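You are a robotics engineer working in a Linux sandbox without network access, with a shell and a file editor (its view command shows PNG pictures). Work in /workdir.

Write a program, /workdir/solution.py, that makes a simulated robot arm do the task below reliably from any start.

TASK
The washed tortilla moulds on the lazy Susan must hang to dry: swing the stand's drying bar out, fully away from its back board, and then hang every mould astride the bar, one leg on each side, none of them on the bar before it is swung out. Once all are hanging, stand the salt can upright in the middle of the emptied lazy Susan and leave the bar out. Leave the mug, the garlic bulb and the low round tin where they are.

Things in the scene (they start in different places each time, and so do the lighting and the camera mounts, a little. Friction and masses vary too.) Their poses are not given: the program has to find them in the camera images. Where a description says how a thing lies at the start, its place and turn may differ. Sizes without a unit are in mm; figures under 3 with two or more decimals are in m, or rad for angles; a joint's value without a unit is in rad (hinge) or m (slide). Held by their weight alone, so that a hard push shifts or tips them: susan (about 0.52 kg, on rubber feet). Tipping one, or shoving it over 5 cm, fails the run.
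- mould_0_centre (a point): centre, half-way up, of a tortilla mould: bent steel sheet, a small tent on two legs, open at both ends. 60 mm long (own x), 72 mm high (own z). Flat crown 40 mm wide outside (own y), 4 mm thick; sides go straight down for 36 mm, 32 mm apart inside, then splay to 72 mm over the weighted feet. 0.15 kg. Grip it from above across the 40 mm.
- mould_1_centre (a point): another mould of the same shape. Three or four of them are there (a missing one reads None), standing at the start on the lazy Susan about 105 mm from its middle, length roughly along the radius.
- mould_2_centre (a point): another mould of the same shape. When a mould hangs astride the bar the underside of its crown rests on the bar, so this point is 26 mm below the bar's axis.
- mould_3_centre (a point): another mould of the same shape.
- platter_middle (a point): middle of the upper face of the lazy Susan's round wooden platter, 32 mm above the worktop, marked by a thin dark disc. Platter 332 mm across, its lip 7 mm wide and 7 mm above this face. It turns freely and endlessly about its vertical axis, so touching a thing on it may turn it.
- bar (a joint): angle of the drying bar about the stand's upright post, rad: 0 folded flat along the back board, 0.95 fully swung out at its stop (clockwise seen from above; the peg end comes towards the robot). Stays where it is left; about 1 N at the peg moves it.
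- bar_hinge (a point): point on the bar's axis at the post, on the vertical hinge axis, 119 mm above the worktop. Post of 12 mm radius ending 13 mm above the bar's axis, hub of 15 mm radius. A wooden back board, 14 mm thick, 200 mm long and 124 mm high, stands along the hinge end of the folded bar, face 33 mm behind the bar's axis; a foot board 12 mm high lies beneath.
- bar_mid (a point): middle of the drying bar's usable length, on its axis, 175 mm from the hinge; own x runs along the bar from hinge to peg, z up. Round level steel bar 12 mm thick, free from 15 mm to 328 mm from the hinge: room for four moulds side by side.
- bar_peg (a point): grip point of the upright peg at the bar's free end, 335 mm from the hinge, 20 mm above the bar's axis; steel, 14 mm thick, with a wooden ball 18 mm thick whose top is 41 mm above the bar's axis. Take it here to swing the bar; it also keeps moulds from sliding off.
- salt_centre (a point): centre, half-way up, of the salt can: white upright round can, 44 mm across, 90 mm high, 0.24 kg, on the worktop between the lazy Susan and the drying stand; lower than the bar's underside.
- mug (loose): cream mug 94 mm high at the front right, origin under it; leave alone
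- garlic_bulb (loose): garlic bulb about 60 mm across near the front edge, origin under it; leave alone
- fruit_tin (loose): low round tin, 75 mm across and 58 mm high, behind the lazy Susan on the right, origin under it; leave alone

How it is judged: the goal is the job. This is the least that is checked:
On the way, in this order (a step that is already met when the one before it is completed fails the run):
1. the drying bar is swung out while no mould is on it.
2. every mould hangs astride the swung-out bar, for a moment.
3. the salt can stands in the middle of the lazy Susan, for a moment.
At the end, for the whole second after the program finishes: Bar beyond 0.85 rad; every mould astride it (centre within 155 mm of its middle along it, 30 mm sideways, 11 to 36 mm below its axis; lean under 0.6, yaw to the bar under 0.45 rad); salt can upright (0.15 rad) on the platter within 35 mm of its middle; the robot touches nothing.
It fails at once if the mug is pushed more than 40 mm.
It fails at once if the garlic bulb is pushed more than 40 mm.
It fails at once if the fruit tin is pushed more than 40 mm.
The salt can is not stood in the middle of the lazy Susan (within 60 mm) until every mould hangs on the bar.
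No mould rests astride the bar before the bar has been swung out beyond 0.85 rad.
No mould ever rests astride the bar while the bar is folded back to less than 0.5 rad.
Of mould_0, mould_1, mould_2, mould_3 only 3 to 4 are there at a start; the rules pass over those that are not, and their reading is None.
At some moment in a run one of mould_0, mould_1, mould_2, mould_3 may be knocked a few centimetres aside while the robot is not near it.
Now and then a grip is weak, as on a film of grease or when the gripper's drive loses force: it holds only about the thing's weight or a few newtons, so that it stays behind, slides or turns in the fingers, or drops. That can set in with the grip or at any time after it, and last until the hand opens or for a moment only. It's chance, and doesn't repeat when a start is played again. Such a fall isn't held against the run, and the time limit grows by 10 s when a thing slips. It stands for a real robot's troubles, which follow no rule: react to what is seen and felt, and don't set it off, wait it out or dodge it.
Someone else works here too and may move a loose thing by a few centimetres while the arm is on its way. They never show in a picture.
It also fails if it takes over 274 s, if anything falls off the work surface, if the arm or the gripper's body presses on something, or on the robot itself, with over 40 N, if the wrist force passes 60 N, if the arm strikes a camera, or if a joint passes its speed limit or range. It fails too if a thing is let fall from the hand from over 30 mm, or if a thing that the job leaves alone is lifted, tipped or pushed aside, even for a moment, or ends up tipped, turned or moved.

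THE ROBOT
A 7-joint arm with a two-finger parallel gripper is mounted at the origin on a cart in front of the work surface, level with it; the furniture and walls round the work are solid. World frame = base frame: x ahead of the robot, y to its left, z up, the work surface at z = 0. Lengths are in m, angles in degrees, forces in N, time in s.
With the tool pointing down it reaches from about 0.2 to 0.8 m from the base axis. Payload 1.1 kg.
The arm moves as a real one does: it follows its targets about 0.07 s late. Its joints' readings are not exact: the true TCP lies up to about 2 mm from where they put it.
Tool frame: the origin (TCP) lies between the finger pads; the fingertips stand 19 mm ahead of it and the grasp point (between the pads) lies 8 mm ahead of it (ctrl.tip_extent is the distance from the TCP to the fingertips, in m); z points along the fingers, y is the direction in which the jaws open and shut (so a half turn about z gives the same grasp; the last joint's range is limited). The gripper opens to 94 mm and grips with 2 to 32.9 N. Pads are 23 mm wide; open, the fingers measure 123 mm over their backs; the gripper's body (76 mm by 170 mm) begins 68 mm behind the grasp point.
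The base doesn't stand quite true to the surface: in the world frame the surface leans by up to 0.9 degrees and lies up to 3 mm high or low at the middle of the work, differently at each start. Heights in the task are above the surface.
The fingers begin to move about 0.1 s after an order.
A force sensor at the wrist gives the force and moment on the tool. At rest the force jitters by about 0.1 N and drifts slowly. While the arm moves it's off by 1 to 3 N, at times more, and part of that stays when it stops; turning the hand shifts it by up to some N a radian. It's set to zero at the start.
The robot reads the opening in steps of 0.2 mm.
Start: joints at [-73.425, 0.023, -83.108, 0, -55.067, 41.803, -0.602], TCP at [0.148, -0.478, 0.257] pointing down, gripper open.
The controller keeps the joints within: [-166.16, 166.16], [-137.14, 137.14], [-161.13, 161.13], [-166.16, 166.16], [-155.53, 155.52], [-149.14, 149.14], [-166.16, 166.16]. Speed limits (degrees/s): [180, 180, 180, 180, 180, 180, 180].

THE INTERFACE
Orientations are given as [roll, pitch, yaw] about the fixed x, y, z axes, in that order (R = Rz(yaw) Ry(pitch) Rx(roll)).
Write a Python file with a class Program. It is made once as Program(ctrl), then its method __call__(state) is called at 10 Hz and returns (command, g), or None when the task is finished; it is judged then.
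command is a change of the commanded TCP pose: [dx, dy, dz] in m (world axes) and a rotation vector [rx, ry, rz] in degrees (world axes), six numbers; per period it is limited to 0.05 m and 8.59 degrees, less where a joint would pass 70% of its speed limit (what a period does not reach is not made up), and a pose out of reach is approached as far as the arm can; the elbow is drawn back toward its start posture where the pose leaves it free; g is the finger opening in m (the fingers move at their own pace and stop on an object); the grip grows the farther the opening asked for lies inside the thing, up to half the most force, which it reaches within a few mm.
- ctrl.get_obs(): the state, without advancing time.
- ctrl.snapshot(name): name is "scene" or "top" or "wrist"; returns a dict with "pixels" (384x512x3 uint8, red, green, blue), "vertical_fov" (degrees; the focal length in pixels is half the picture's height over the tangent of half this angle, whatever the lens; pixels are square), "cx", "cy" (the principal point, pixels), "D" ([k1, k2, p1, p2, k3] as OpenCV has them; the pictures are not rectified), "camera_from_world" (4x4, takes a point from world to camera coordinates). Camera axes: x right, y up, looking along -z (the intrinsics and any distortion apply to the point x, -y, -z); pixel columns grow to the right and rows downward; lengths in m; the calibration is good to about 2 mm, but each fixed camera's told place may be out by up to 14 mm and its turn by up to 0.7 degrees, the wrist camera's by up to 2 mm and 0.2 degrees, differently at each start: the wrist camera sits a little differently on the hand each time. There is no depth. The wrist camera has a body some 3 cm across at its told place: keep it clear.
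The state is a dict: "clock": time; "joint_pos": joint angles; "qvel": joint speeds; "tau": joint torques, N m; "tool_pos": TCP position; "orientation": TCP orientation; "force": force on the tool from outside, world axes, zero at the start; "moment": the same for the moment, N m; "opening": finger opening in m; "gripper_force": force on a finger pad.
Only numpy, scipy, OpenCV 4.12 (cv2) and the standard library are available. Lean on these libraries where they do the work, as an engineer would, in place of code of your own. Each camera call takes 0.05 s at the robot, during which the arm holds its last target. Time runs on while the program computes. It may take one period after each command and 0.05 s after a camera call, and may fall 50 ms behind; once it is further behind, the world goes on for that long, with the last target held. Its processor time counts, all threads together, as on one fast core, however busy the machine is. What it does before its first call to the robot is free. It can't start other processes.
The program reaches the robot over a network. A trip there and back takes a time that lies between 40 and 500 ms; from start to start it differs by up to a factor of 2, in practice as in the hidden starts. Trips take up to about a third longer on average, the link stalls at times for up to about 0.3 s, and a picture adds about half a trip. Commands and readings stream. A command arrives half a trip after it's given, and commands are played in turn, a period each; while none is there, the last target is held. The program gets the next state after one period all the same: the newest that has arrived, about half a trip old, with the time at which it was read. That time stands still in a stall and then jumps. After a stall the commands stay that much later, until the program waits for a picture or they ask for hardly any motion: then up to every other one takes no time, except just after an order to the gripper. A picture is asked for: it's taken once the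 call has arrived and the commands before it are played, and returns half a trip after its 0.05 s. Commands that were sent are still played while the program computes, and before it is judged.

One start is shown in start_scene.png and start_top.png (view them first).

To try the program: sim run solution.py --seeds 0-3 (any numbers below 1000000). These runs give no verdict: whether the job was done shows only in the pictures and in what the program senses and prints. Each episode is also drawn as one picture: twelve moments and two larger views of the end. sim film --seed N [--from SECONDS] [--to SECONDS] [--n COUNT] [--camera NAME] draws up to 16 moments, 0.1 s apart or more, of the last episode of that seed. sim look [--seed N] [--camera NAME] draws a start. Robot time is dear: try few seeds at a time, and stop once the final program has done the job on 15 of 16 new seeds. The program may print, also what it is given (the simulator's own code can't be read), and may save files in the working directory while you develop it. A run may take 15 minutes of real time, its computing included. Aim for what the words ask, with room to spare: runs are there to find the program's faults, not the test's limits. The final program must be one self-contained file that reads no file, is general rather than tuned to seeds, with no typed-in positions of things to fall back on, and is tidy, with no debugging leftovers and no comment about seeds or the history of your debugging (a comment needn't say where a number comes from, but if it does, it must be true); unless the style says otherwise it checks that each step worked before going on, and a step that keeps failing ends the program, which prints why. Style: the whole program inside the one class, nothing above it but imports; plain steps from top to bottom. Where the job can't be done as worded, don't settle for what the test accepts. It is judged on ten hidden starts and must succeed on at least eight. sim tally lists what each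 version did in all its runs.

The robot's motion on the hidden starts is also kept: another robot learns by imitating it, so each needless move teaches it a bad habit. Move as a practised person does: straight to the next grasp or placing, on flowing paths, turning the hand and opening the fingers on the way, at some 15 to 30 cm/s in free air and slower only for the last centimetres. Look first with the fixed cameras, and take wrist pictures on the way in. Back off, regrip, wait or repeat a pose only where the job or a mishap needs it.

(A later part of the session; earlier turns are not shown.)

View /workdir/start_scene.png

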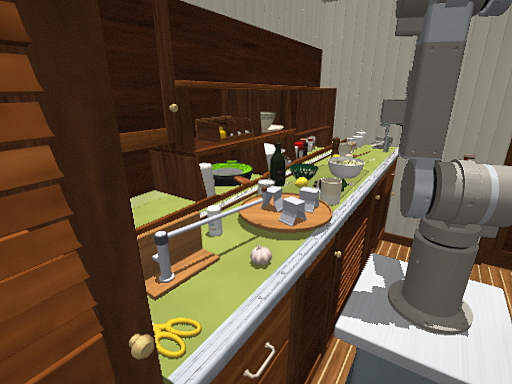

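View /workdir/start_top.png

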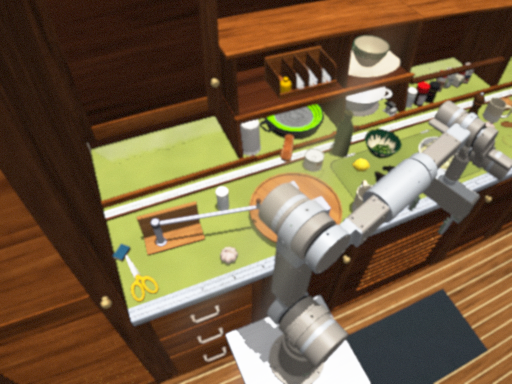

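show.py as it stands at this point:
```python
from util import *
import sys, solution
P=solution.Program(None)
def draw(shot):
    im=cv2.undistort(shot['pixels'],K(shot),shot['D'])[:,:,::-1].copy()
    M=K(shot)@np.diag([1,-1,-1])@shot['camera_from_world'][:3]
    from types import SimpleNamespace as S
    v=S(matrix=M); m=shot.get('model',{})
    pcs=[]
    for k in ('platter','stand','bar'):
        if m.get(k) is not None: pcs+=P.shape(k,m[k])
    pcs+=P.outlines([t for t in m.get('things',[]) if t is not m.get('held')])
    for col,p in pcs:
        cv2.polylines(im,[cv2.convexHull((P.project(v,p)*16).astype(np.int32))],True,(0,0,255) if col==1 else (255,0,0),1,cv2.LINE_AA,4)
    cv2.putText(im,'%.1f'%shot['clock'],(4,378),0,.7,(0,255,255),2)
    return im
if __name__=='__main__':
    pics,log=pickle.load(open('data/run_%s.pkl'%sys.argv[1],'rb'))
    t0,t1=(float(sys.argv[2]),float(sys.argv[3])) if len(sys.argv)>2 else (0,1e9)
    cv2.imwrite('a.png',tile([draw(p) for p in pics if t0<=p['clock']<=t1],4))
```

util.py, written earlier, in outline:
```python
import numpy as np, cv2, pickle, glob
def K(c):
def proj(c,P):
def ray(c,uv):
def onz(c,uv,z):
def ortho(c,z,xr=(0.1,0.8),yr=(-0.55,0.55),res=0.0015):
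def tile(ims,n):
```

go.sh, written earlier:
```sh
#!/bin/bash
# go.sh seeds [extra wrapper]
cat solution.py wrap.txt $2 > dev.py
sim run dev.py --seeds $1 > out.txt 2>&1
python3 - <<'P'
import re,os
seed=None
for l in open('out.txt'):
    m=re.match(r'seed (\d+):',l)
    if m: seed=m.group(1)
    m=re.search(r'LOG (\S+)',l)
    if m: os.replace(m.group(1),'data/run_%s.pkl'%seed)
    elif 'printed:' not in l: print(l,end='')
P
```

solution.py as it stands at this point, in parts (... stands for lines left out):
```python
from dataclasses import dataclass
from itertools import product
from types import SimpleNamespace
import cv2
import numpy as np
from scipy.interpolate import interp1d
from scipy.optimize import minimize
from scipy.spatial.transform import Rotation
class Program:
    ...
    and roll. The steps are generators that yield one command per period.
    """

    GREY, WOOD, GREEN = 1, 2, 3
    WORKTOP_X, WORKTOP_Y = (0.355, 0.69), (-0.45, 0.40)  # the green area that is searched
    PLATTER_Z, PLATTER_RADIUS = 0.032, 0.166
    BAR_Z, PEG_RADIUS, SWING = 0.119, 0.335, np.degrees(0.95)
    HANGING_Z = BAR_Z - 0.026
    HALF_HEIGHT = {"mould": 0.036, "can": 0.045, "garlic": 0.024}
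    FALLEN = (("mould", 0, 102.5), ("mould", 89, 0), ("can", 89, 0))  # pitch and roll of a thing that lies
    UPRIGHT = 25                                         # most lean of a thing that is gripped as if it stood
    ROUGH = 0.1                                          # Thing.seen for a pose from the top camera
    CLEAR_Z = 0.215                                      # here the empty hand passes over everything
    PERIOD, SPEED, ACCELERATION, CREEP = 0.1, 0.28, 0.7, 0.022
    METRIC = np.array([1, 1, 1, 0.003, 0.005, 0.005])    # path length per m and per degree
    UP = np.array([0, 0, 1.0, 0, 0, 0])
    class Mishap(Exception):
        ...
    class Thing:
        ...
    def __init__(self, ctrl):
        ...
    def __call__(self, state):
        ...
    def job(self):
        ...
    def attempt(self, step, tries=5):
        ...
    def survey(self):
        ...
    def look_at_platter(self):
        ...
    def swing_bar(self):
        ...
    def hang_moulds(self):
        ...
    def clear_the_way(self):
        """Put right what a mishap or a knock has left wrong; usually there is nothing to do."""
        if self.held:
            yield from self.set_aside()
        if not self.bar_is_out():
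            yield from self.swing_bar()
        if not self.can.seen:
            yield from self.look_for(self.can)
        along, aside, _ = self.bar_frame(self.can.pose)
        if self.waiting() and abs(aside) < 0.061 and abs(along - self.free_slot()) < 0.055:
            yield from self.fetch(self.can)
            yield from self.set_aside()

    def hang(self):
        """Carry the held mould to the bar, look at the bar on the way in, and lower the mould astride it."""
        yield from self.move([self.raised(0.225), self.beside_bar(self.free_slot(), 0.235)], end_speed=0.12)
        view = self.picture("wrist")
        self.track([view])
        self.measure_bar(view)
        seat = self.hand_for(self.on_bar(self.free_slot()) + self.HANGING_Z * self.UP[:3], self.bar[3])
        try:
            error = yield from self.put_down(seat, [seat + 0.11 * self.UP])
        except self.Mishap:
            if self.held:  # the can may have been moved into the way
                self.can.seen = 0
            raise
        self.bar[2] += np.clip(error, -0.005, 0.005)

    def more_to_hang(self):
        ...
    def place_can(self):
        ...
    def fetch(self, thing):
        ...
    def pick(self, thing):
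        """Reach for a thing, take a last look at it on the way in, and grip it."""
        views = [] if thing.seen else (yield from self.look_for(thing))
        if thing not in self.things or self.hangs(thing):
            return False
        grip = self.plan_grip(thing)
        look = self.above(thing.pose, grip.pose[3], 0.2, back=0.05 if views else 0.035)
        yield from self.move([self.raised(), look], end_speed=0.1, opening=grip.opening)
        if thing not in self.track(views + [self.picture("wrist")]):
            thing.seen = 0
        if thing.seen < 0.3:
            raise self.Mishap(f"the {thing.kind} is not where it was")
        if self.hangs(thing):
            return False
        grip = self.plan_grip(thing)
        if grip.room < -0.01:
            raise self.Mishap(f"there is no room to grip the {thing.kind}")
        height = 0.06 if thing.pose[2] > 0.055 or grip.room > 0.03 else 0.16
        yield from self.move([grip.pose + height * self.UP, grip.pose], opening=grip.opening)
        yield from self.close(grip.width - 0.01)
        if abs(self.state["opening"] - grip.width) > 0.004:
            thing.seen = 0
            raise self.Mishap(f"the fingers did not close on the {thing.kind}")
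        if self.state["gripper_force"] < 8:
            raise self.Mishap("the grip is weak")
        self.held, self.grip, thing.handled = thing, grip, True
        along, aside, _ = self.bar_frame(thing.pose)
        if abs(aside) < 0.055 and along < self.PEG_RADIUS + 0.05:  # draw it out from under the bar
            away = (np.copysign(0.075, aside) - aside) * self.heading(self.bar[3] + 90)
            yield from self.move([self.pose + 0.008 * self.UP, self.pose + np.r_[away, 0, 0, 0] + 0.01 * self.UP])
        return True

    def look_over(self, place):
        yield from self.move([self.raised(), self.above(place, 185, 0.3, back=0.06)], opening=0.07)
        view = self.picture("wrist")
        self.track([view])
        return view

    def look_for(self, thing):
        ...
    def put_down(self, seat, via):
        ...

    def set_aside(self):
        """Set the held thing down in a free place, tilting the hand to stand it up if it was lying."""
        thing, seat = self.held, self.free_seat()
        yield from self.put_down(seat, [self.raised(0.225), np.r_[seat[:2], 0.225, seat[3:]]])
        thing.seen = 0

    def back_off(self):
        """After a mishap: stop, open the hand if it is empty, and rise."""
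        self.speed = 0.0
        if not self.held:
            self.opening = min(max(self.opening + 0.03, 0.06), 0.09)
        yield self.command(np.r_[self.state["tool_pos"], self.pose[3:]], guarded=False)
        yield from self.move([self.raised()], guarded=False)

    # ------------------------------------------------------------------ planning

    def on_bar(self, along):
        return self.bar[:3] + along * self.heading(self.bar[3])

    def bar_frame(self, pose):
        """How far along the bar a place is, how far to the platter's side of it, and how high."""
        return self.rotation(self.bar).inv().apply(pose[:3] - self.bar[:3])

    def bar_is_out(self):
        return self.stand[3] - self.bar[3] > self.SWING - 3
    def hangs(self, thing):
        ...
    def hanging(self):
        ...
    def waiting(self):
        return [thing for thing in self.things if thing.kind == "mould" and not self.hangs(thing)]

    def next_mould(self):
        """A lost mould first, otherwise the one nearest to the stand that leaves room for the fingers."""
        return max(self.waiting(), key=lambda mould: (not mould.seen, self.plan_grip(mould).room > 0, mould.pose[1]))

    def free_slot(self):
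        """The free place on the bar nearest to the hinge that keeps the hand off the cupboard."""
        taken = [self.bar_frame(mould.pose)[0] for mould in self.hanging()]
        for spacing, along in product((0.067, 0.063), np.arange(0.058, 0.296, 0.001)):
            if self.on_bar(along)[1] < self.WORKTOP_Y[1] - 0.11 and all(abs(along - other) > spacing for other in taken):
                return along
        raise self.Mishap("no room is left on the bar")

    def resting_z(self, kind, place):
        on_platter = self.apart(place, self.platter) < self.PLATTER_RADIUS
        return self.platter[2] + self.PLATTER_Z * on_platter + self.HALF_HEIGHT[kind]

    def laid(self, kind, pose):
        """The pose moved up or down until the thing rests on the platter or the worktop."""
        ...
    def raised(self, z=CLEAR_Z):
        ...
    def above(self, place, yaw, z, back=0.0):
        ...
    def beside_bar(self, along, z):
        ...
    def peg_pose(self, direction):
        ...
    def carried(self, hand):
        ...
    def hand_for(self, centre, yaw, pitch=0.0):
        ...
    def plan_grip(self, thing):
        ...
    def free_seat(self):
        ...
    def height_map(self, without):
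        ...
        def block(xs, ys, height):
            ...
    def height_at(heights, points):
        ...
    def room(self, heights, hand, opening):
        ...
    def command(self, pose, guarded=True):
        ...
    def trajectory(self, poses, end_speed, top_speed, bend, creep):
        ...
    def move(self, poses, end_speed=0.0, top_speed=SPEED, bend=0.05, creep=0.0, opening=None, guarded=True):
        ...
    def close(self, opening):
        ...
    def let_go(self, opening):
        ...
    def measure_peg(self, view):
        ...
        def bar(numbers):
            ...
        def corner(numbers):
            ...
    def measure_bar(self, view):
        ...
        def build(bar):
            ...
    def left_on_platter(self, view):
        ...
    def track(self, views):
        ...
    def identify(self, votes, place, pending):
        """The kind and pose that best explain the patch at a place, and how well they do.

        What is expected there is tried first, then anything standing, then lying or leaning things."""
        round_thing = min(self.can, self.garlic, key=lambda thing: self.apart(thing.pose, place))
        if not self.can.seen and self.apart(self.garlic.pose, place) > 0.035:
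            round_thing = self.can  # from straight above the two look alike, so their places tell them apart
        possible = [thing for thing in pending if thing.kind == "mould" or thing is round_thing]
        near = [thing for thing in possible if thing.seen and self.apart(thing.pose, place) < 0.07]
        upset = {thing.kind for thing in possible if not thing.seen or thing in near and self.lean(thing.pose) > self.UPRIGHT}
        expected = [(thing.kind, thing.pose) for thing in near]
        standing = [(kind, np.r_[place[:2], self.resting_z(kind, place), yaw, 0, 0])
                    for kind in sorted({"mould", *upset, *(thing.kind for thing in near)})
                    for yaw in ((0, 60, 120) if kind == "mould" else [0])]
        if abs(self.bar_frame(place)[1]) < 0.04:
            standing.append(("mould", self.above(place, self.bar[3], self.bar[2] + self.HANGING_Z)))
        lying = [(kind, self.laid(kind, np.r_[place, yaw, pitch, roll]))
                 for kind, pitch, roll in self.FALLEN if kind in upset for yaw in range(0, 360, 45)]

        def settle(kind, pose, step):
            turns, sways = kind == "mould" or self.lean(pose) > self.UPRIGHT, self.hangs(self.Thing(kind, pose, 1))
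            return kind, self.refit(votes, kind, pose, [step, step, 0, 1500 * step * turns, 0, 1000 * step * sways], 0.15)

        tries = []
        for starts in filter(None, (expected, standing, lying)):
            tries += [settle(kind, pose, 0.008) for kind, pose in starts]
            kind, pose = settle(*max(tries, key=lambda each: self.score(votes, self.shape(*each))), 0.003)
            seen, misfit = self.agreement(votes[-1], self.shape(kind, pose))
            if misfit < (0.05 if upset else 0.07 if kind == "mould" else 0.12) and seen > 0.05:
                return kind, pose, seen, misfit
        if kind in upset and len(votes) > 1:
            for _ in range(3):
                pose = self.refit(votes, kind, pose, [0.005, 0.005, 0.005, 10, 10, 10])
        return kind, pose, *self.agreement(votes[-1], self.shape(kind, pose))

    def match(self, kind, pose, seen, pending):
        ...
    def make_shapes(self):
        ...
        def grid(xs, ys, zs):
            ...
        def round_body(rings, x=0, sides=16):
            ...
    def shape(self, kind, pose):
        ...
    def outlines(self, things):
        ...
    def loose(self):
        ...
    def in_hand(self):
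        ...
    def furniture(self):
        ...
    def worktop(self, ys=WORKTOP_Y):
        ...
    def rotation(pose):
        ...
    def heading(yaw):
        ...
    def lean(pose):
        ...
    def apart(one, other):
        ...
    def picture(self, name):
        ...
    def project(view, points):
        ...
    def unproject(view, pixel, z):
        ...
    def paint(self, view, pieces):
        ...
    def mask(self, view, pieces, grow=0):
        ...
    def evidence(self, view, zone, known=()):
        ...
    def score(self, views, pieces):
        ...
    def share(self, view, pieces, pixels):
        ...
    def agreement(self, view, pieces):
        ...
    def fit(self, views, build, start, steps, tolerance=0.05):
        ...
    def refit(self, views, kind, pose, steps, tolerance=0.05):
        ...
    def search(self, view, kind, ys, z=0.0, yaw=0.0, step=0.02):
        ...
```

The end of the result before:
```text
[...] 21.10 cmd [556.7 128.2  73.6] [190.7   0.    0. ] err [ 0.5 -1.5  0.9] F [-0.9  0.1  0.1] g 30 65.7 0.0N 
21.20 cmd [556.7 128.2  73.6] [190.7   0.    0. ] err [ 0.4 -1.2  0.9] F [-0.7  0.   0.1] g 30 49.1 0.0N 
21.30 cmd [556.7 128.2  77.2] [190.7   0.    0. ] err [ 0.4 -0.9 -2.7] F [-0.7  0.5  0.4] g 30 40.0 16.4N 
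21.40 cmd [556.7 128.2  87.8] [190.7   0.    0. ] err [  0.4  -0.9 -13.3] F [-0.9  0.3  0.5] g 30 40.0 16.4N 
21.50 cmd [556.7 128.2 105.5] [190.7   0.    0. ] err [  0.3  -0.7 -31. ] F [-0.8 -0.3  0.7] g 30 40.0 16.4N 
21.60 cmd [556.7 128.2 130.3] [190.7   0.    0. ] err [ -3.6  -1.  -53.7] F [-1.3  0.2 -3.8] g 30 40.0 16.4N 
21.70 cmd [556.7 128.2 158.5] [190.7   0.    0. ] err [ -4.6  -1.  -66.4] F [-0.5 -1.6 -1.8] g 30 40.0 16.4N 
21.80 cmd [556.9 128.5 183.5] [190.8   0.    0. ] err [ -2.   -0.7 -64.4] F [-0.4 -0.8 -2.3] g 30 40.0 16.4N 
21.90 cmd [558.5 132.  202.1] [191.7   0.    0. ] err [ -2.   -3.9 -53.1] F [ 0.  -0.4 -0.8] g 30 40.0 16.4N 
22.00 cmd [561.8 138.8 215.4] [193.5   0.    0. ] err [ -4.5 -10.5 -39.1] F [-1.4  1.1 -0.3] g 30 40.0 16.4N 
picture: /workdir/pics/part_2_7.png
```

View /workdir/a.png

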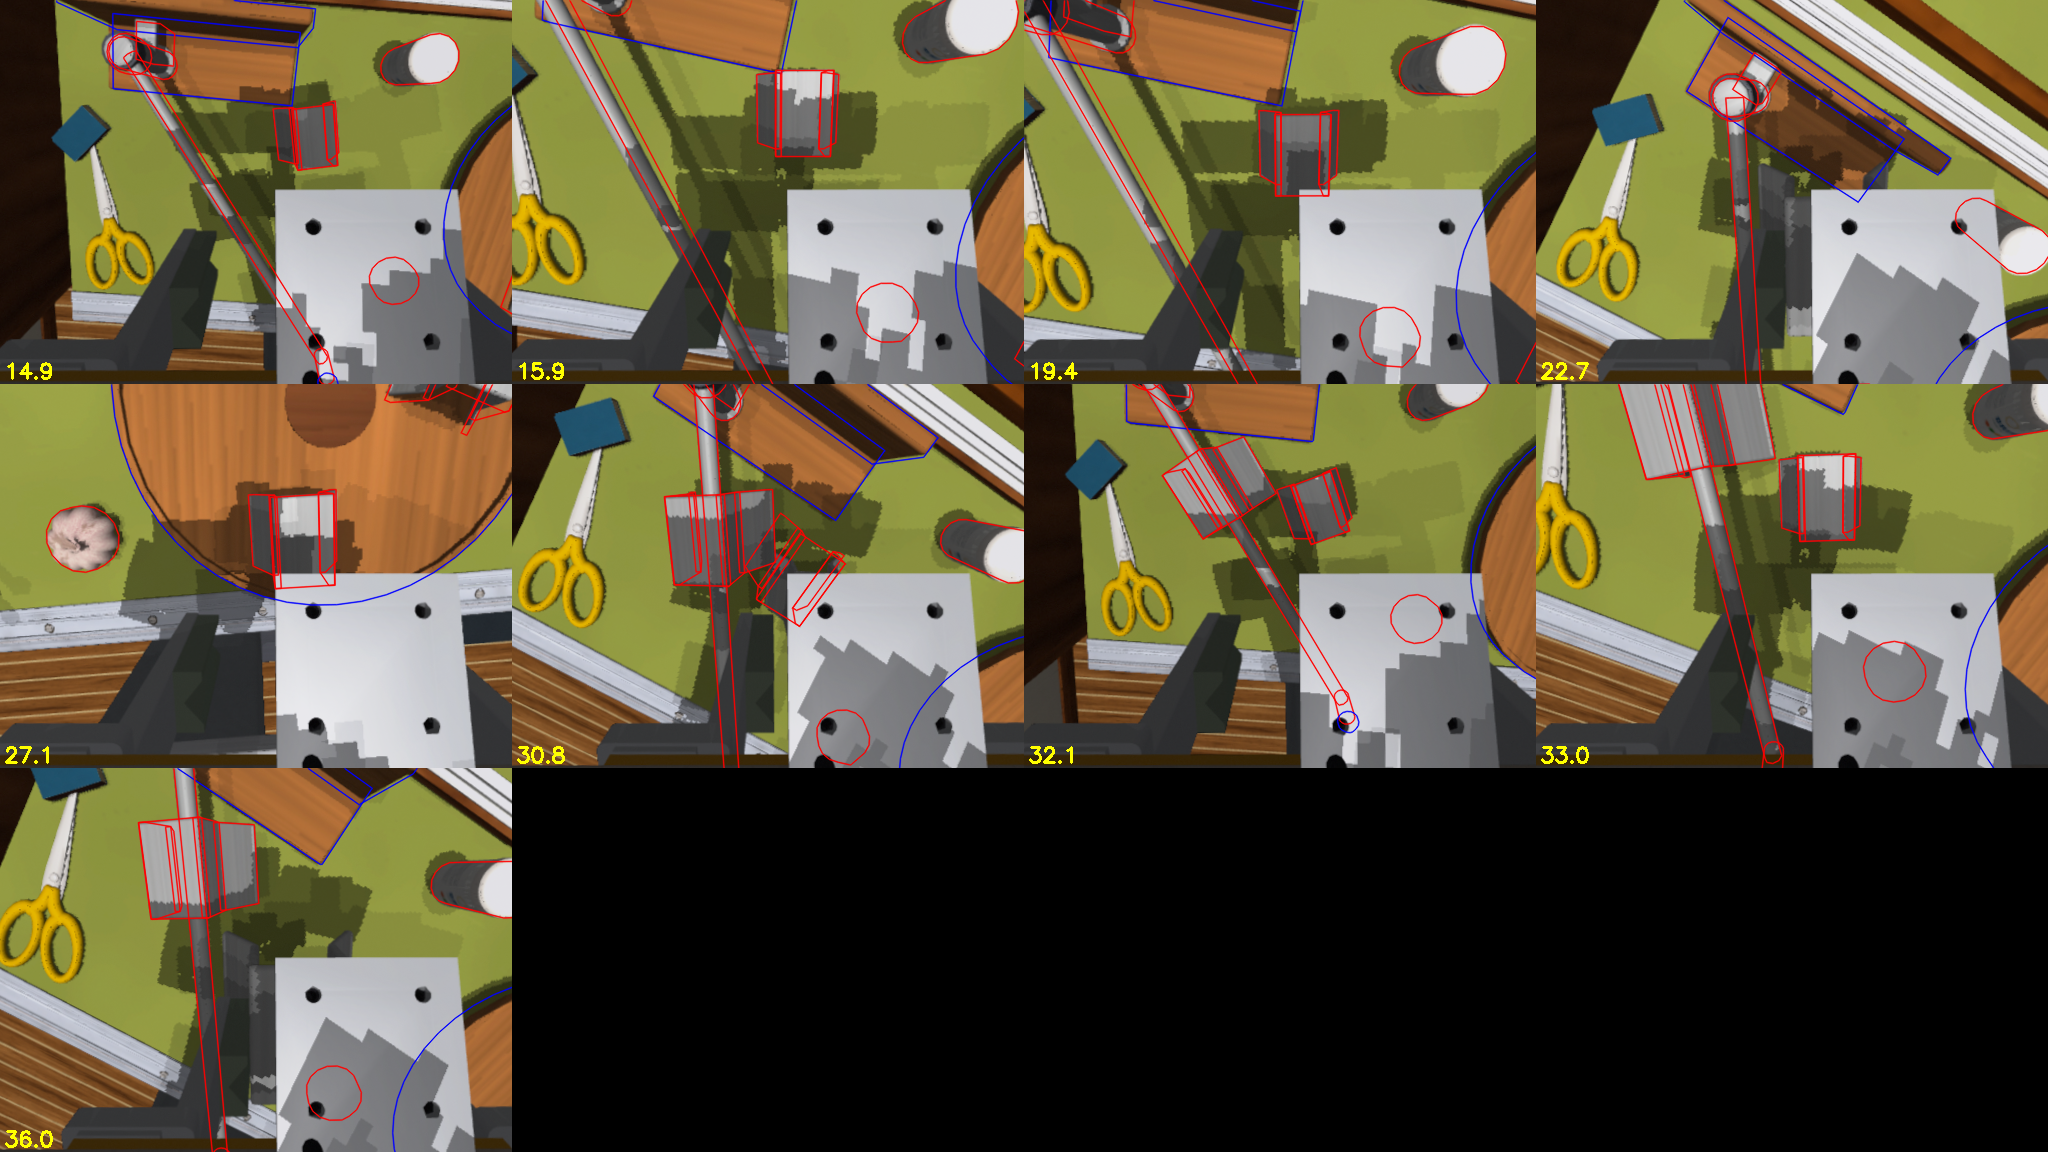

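```bash
cd /workdir; python3 - <<'E'
s=open('solution.py').read()
def between(a,b,new):
    global s
    i=s.index(a); j=s.index(b,i); s=s[:i]+new+s[j:]
def rep(a,b):
    global s
    assert a in s,a
    s=s.replace(a,b)
rep('''        if not self.can.seen:
            yield from self.look_for(self.can)
        along, aside, _ = self.bar_frame(self.can.pose)
        if self.waiting() and abs(aside) < 0.061 and abs(along - self.free_slot()) < 0.055:
            yield from self.fetch(self.can)
            yield from self.set_aside()
''','''        while len(self.free_slots()) < sum(mould.seen > 0 for mould in self.waiting()):
            yield from self.close_gap()
        if not self.can.seen:
            yield from self.look_for(self.can)
        along, aside, _ = self.bar_frame(self.can.pose)
        if self.waiting() and abs(aside) < 0.061 and abs(along - self.next_slot()) < 0.055:
            yield from self.fetch(self.can)
            yield from self.set_aside()

    def close_gap(self):
        """Slide the innermost mould that has been knocked outwards back along the bar."""
        slot = self.first_slot()
        for mould in sorted(self.hanging(), key=lambda mould: self.bar_frame(mould.pose)[0]):
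            along = self.bar_frame(mould.pose)[0]
            if along > slot + 0.008:
                break
            slot = along + self.SPACING
        else:
            raise self.Mishap("no room is left on the bar")
        mould.pose = self.hung_at(along)
        grip = self.plan_grip(mould)
        yield from self.move([self.raised(0.19), grip.pose + 0.07 * self.UP, grip.pose], opening=grip.opening)
        yield from self.grasp(mould, grip)
        seat = self.hand_for(self.hung_at(slot)[:3], self.bar[3])
        yield from self.put_down(seat, [self.pose + 0.012 * self.UP, seat + 0.012 * self.UP])
''')
rep("self.beside_bar(self.free_slot(), 0.235)","self.beside_bar(self.next_slot(), 0.235)")
rep("self.hand_for(self.on_bar(self.free_slot()) + self.HANGING_Z * self.UP[:3], self.bar[3])","self.hand_for(self.hung_at(self.next_slot())[:3], self.bar[3])")
between("    def free_slot(self):","    def resting_z(",'''    def first_slot(self):
        """The place on the bar nearest to the hinge that keeps the hand off the cupboard."""
        return max(0.055, (self.WORKTOP_Y[1] - 0.11 - self.bar[1]) / self.heading(self.bar[3])[1])

    def free_slots(self):
        taken, slots = [self.bar_frame(mould.pose)[0] for mould in self.hanging()], []
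        for along in np.arange(self.first_slot(), 0.295, 0.001):
            if all(abs(along - other) > self.SPACING for other in taken + slots):
                slots.append(along)
        return slots

    def next_slot(self):
        slots = self.free_slots()
        if not slots:
            raise self.Mishap("the bar has no free place")
        return slots[0]

''')
rep('''    def bar_frame(self, pose):''','''    def hung_at(self, along):
        return self.above(self.on_bar(along), self.bar[3], self.bar[2] + self.HANGING_Z)

    def bar_frame(self, pose):''')
rep('''standing.append(("mould", self.above(place, self.bar[3], self.bar[2] + self.HANGING_Z)))''','''standing.append(("mould", self.hung_at(self.bar_frame(place)[0])))''')
rep("    HANGING_Z = BAR_Z - 0.026\n","    HANGING_Z, SPACING = BAR_Z - 0.026, 0.0665          # of the moulds' centres on the bar\n")
rep('''        yield from self.close(grip.width - 0.01)
        if abs(self.state["opening"] - grip.width) > 0.004:
            thing.seen = 0
            raise self.Mishap(f"the fingers did not close on the {thing.kind}")
        if self.state["gripper_force"] < 8:
            raise self.Mishap("the grip is weak")
        self.held, self.grip, thing.handled = thing, grip, True
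''','''        yield from self.grasp(thing, grip)
''')
rep('''    def look_over(self, place):''','''    def grasp(self, thing, grip):
        yield from self.close(grip.width - 0.01)
        if abs(self.state["opening"] - grip.width) > 0.004:
            thing.seen = 0
            raise self.Mishap(f"the fingers did not close on the {thing.kind}")
        if self.state["gripper_force"] < 8:
            raise self.Mishap("the grip is weak")
        self.held, self.grip, thing.handled = thing, grip, True

    def look_over(self, place):''')
between("    def back_off(self):","    # ------------------------------------------------------------------ planning",'''    def back_off(self):
        """After a mishap: stop pressing, open the hand if it is empty, and rise."""
        self.speed = 0.0
        if not self.held:
            self.opening = np.clip(self.state["opening"] + 0.025, max(self.opening, 0.06), 0.09)
        if np.linalg.norm(self.state["force"]) > 8:
            yield self.command(np.r_[self.state["tool_pos"], self.pose[3:]], guarded=False)
        yield from self.move([self.raised()], guarded=False)

''')
open('solution.py','w').write(s)
E
sed -i 's/s.free_slot()/s.next_slot()/' drop.txt
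cat > topple.txt <<'E'
_P2 = Program
class Program(_P2):
    """Test rig: lays the first two moulds and the can down, then reports them lost."""
    VERBOSE = False
    _k = 0
    def lay(s, pitch, roll):
        t = s.held; seat = s.free_seat()
        if t.kind == 'can': seat[:2] = s.platter[:2] + [0, 0.06]; seat[2] = .13
        seat[3] = np.random.default_rng().uniform(150, 220)
        if t.kind == 'mould' and s._k == 1: seat[:2] = (s.platter[:2] + s.on_bar(.1)[:2]) / 2 + [-.02, 0.02]; seat[2] = .075
        tilt = np.r_[seat[:4], pitch, roll]
        tilt[2] += .03 if pitch else .05
        s.log('LAY', tilt)
        yield from s.move([s.raised(.23), np.r_[tilt[:2], .23, tilt[3:]], tilt])
        s.held = None; t.pose[:2] = tilt[:2]; t.seen = 0
        yield from s.let_go(.09)
        for _ in range(4): yield s.command(s.pose)
        raise s.Mishap('rig')
    def hang(s):
        s._k += 1
        if s._k == 1: yield from s.lay(0, 62)
        if s._k == 3: yield from s.lay(66, 0)
        yield from super().hang()
    def fetch(s, t):
        r = yield from super().fetch(t)
        if t.kind == 'can' and not hasattr(s, '_c'):
            s._c = 1; yield from s.lay(55, 0)
        return r
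    def plan_grip(s, t):
        g = super().plan_grip(t)
        if g.lean: s.log('plan', g.pose, g.lean, g.room)
        return g
    def free_seat(s):
        r = super().free_seat(); s.log('seat', r); return r
E
./go.sh 6 topple.txt; python3 show.py 6 9 200
```

View /workdir/a.png

```text
seed 6: ran (95.32 s, 2.46 s of it while the program computed)
  peaks (forces smoothed over 0.04 s; joint_speed as a share of its limit): {'wrist_N': 17.34, 'joint_speed': 0.7}; upsets: ['mould_1 knocked at 17.7 s']
    8.1 swung 0.8197
    11.6 seat [  0.53    -0.1991   0.0973 270.       0.       0.    ]
    11.6 LAY [  0.4922  -0.0001   0.125  166.6729   0.      62.    ]
    15.3 s, hang_moulds: rig
    24.6 seated 0.0003
    28.8 seat [  0.41    -0.2191   0.0973 120.       0.       0.    ]
    28.8 LAY [  0.41    -0.2191   0.1273 189.2767  66.       0.    ]
    32.0 s, hang_moulds: rig
    36.8      mould [  0.3964  -0.2188   0.0649 183.1244  89.       0.    ] 0.3248 0.1296
    36.8 plan [  0.3744  -0.22     0.0773 183.1244   0.       0.    ] 89.0 0.0173
    38.0      mould [  0.3989  -0.2197   0.0656 185.669   87.314    1.6877] 0.3695 0.0824
    38.0 plan [  0.377   -0.2213   0.0786 183.9832   0.       0.    ] 87.3152 0.0186
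    40.0 seat [  0.391   -0.2301   0.0791 210.       0.       0.    ]
    42.5 seated -0.0008
    46.0      mould [  0.409   -0.2191   0.0649 206.0572  89.       0.    ] 0.4954 0.1161
    46.0 plan [  0.3842  -0.2312   0.075  206.0572  44.5      0.    ] 89.0 0.0121
    47.2      mould [  0.4116  -0.2204   0.0662 208.5303  88.0519   1.3812] 0.3537 0.1038
    47.2 plan [  0.3871  -0.2329   0.0767 207.1499  44.0262   0.    ] 88.0525 0.0137
    49.7 seat [  0.4183  -0.2344   0.0982 210.     -44.0262   0.    ]
    53.2 seated 0.005
    62.0 seated -0.0048
    70.3 seated 0.0025
    74.2 seat [  0.61    -0.0791   0.0833 210.       0.       0.    ]
    74.2 LAY [  0.4811  -0.2191   0.16   204.9441  55.       0.    ]
    77.3 s, place_can: rig
    79.7      can [  0.4818  -0.2233   0.0551 207.4182  89.       0.    ] 0.9884 0.0452
    79.7 plan [  0.452   -0.2388   0.0693 207.4182  44.5      0.    ] 89.0 0.0063
    80.7      can [  0.4833  -0.2228   0.0584 207.1906  93.6564  -0.2648] 0.9701 0.0562
    80.7 plan [  0.4533  -0.2384   0.0701 207.456   46.8282   0.    ] 93.6563 0.0073
    82.8 seat [  0.462   -0.2322   0.1123 210.     -46.8282   0.    ]
    86.4 seated 0.0043
    92.6 seated -0.0043
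    Done: 3 moulds hang on the bar and the can stands on the lazy Susan.
    93.6 final can [ 0.0013 -0.0019] hung [ 0.1901 -0.0014  0.0573  0.0008  0.1219  0.0006]
seed 6 drawn, picture: /workdir/pics/film_27_6.png
1 run
```

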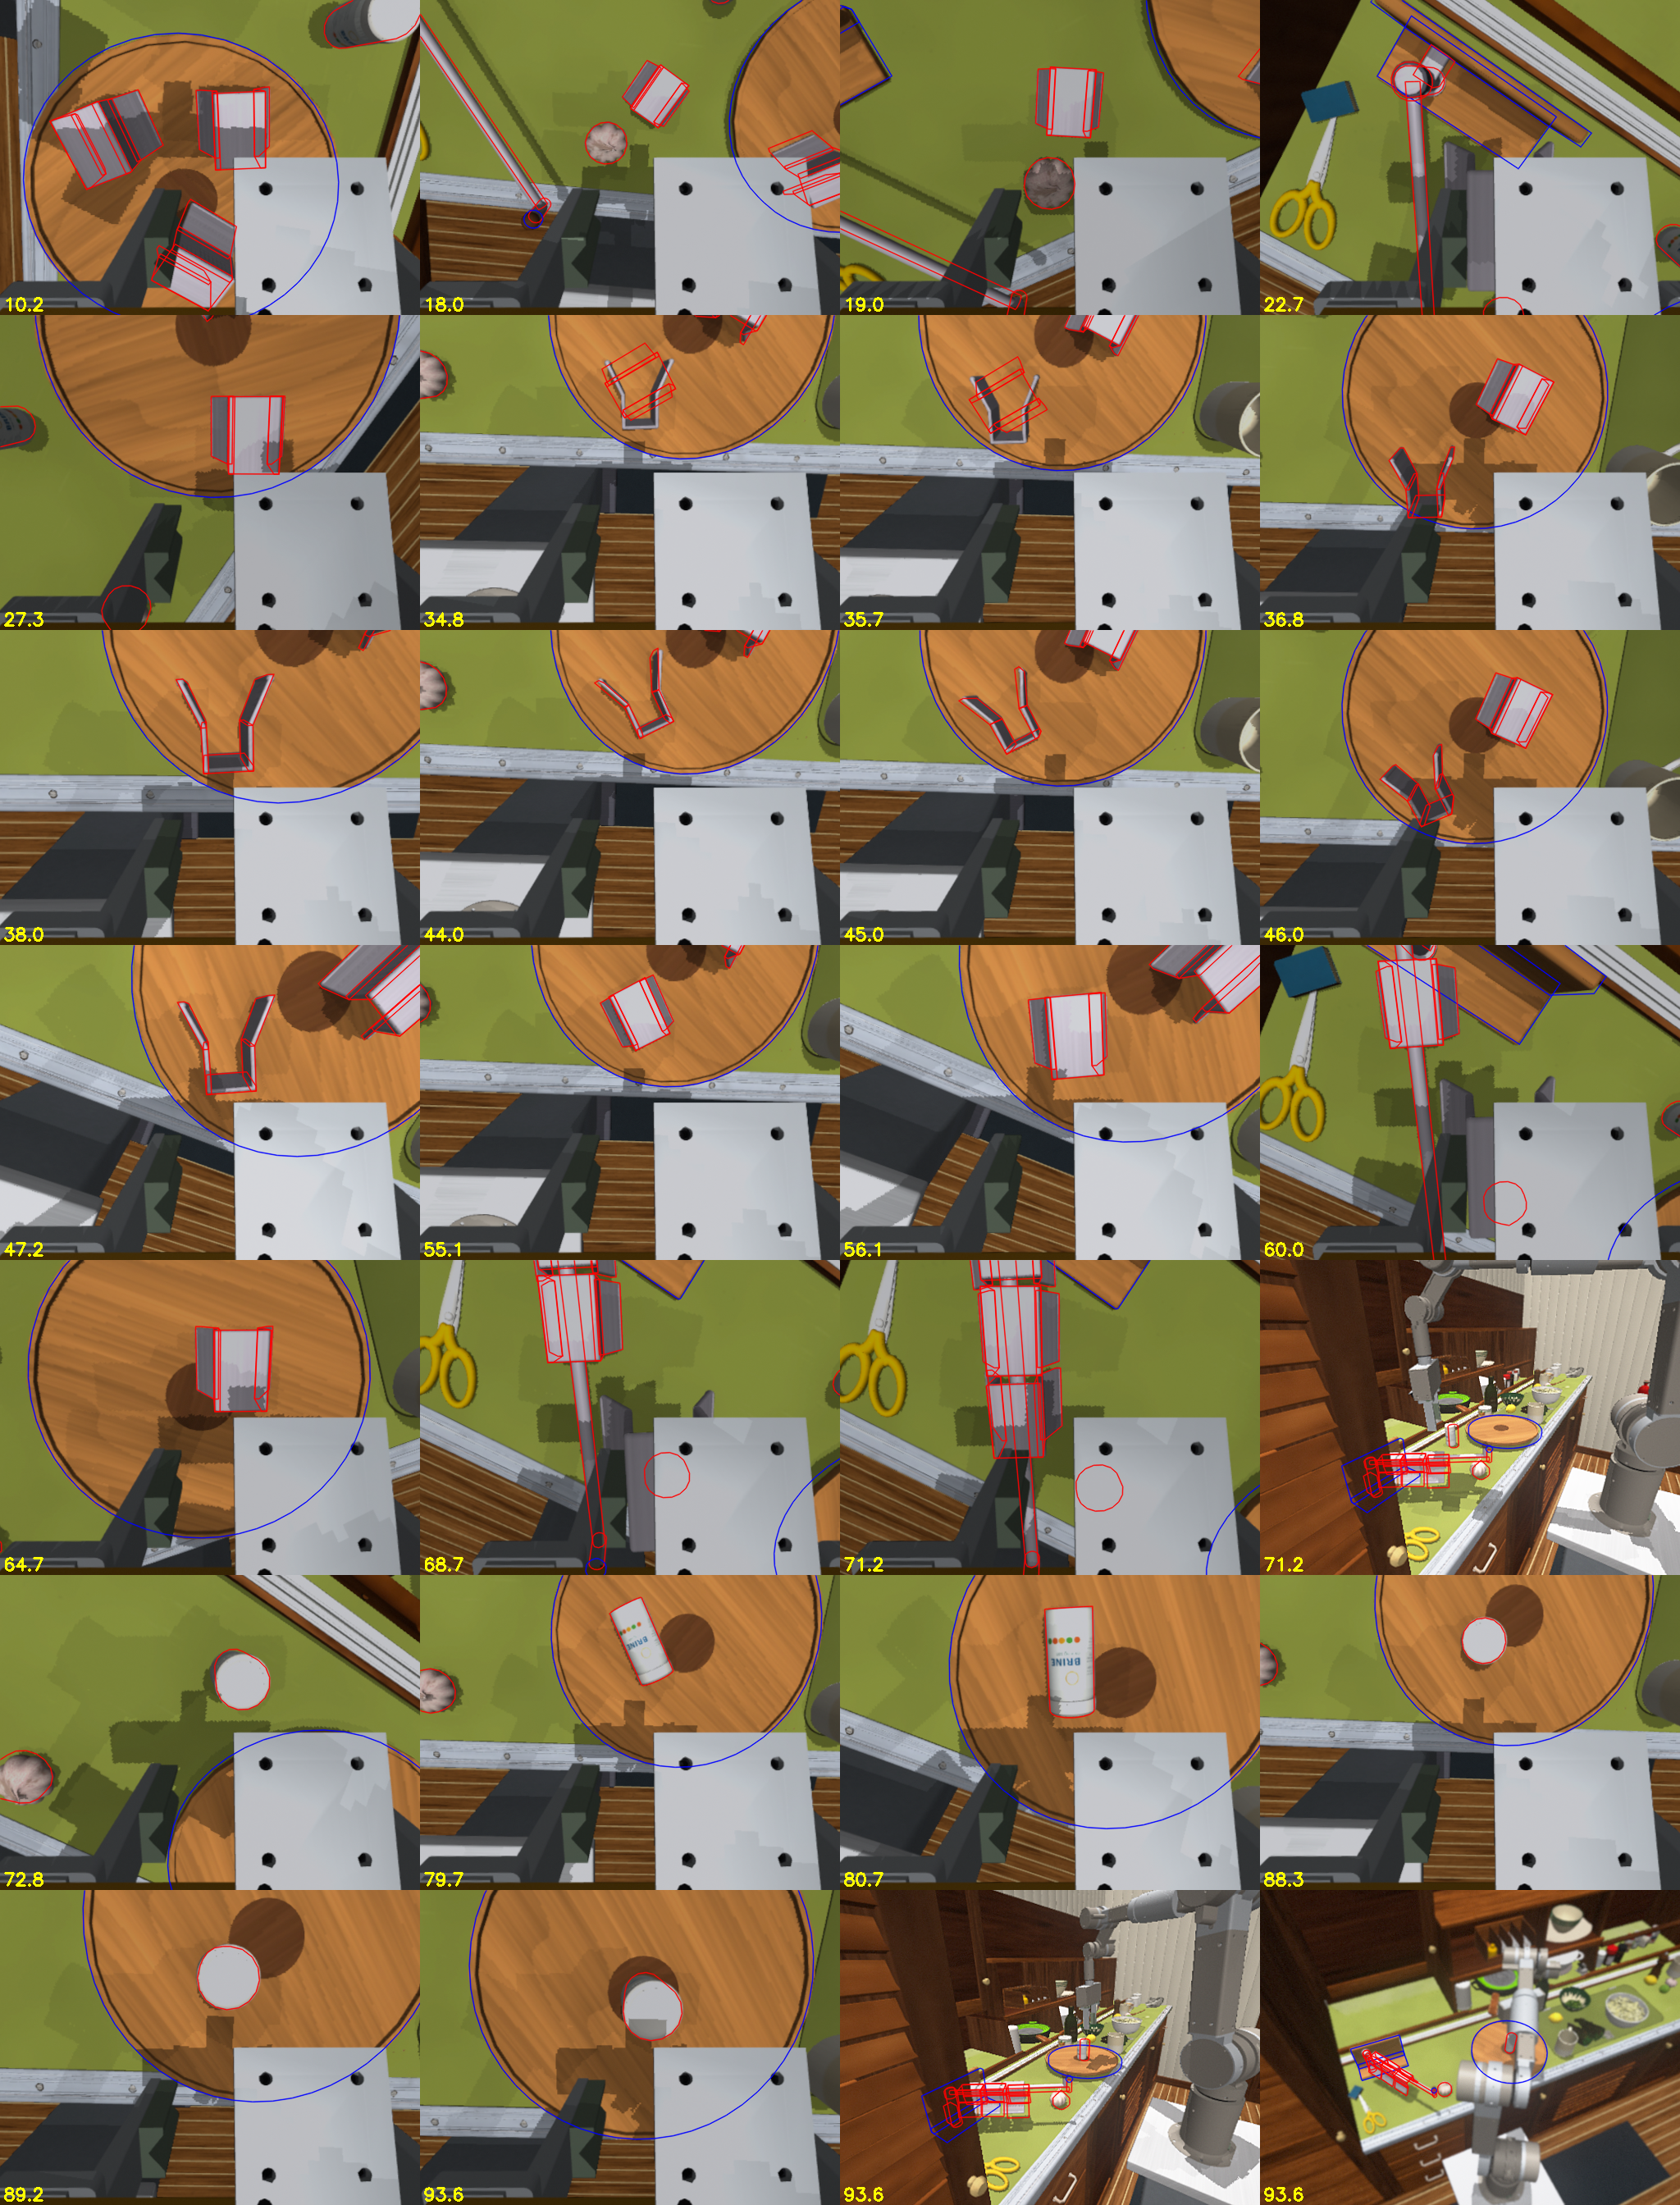

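```bash
cd /workdir; python3 - <<'E'
from util import *
np.set_printoptions(suppress=True,precision=1,linewidth=200)
pics,log=pickle.load(open('data/run_6.pkl','rb'))
ims=[]
import solution
P=solution.Program(None)
for t in (79.7,80.7):
    p=min(pics,key=lambda p:abs(p['clock']-t))
    can=[t for t in p['model']['things'] if t.kind=='can'][0]
    ax=P.rotation(can.pose).apply([0,0,1]); sd=np.cross(ax,[0,0,1])
    Z,S=np.meshgrid(np.arange(-55,55,.25)/1000,np.arange(-25,25,.25)/1000)
    W=can.pose[:3]+Z[...,None]*ax+S[...,None]*sd+np.sqrt(np.maximum(.021**2-S**2,0))[...,None]*np.array([0,0,1])
    uv=proj(p,W).astype(np.float32)
    im=cv2.remap(np.ascontiguousarray(p['pixels'][:,:,::-1]),uv[...,0],uv[...,1],cv2.INTER_CUBIC); ims.append(cv2.resize(im,None,fx=2,fy=2))
    print(np.median(im[50:150,40:400:4,1],axis=0))
cv2.imwrite('a.png',tile(ims,2))
for i in range(3,len(log)):
    st,p,g,c=log[i]
    if np.abs(st['qvel']).max()>100: print('fast',st['clock'],st['qvel'],p)
    if all(np.allclose(log[i-k][1],p) for k in (1,2,3)) and not np.allclose(log[i-4][1],p): print(round(st['clock'],1),(st['tool_pos']-p[:3])*1000,p[3:],st['orientation'])
E
```

View /workdir/a.png

```text
[155.  195.  196.  196.  195.  196.  196.  196.  196.  196.  196.  196.  196.  196.  196.  195.  196.  196.  196.  196.  196.  196.  192.5 173.  155.  157.  176.5 193.5 196.  196.  196.  196.  196.
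 196.  195.5 195.  195.  196.  196.  181.5 166.  164.  157.5 163.  166.5 191.5 196.  196.  196.  196.  196.  196.  196.  196.  196.  196.  195.  196.  196.  196.  196.  196.  196.  196.  196.  196.
 196.  196.  196.  196.  196.  196.  196.  196.  195.  178.  171.  195.  196.  196.  196.  196.  196.  196.  196.  196.  194.5 174.  145.  118. ]
[109.  148.5 198.  199.  199.  199.  199.  199.  199.  199.  199.  199.  199.  199.  199.  199.  199.  199.  199.  199.  199.  199.  199.  197.  161.  150.5 153.  187.5 199.  199.  199.  199.  199.
 199.  199.  198.  193.  198.  199.  196.  174.5 164.5 157.  157.5 163.5 172.  199.  199.  199.  199.  199.  199.  199.  199.  199.  199.  199.  199.  199.  199.  199.  199.  199.  199.  199.  199.
 199.  199.  199.  199.  199.  199.  199.  199.  199.  199.  172.5 166.  199.  199.  199.  199.  199.  199.  199.  199.  199.  199.  190.  156. ]
5.1 [ 0.3 -0.2  1.2] [242.   0.   0.] [-180.     0.  -118.9]
11.4 [ 0.2 -0.7  1. ] [280.6   0.    0. ] [-180.    -0.   -80.3]
fast 12.7833 [ 30.7 -36.  -38.9 -30.6   3.5 -31.6 101.9] [  0.5  -0.1   0.2 236.9   0.   23.8]
fast 12.8833 [ 41.2 -30.4 -34.5 -45.6   2.7 -25.2 116.2] [  0.5  -0.1   0.2 230.4   0.   27.3]
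fast 12.9833 [ 49.7 -21.6 -28.1 -58.4   0.8 -14.8 124.8] [  0.5  -0.1   0.2 224.    0.   30.8]
fast 13.0833 [ 53.2 -10.  -20.  -63.9   0.   -2.7 126.5] [  0.5  -0.1   0.2 217.5   0.   34.3]
fast 13.1833 [ 54.7   0.5 -12.7 -64.5  -0.4   8.3 126.5] [  0.5  -0.1   0.2 211.    0.   37.9]
fast 13.2833 [ 55.   11.4  -3.3 -62.2  -6.4  22.8 125.4] [  0.5  -0.1   0.2 204.6   0.   41.4]
fast 13.3833 [ 51.4  27.8   1.3 -53.3  -8.   33.5 116.5] [  0.5  -0.1   0.2 198.1   0.   44.9]
fast 13.4833 [ 42.8  40.9  17.  -38.7 -10.   41.1 101. ] [  0.5  -0.    0.2 191.6   0.   48.4]
14.9 [ 0.4 -2.6  0.6] [166.7   0.   62. ] [-119.    -0.   167.4]
20.4 [ 0.2 -3.   0.3] [149.5   0.    0. ] [179.1   0.6 149.9]
28.6 [-0.  -3.2  0.2] [121.6   0.    0. ] [179.1   0.6 122. ]
fast 30.15 [ -46.   -41.5  -41.2   64.2    5.3  -30.7 -113.5] [  0.4  -0.2   0.2 164.8  42.2   0. ]
fast 30.25 [ -59.1  -32.9  -37.5   84.3    4.3  -15.1 -125.6] [  0.4  -0.2   0.2 169.8  47.    0. ]
fast 30.35 [ -62.7  -21.9  -32.8   89.5    3.5    0.2 -126.5] [  0.4  -0.2   0.2 174.8  51.8   0. ]
fast 30.45 [ -64.1  -13.4  -30.8   90.8    4.5   21.3 -126.7] [  0.4  -0.2   0.2 179.7  56.7   0. ]
fast 30.55 [ -64.    -2.5  -28.9   89.2    5.5   36.2 -126.7] [  0.4  -0.2   0.2 184.4  61.3   0. ]
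fast 30.65 [ -60.2   11.3  -23.7   84.     6.    47.5 -125.7] [  0.4  -0.2   0.2 187.7  64.5   0. ]
fast 30.75 [ -47.    35.3  -17.4   66.8    6.5   43.4 -108.7] [  0.4  -0.2   0.2 189.1  65.8   0. ]
31.6 [-0.8 -0.8 -3. ] [189.3  66.    0. ] [ 176.8   61.7 -175.6]
39.8 [-0.9  0.5 -3.8] [184.   0.   0.] [-178.8   -4.  -178.7]
49.5 [-1.9 -0.8 -3.7] [207.1  44.    0. ] [ 179.    39.9 -156.3]
57.4 [-1.   0.4 -4. ] [210.1   0.    0. ] [-178.7   -4.1 -152.5]
66.0 [-0.8  0.2 -3.6] [158.2   0.    0. ] [-178.8   -4.   155.5]
74.0 [-1.  -0.5 -3.5] [214.3   0.    0. ] [-178.6   -4.1 -148.3]
76.9 [-0.5  0.3 -2.6] [204.9  55.    0. ] [ 178.    50.9 -159. ]
82.6 [-1.5 -0.5 -3.9] [207.5  46.8   0. ] [ 178.7   42.7 -156.1]
90.5 [-0.8  0.3 -3.7] [185.   0.   0.] [-178.7   -4.  -177.6]
```

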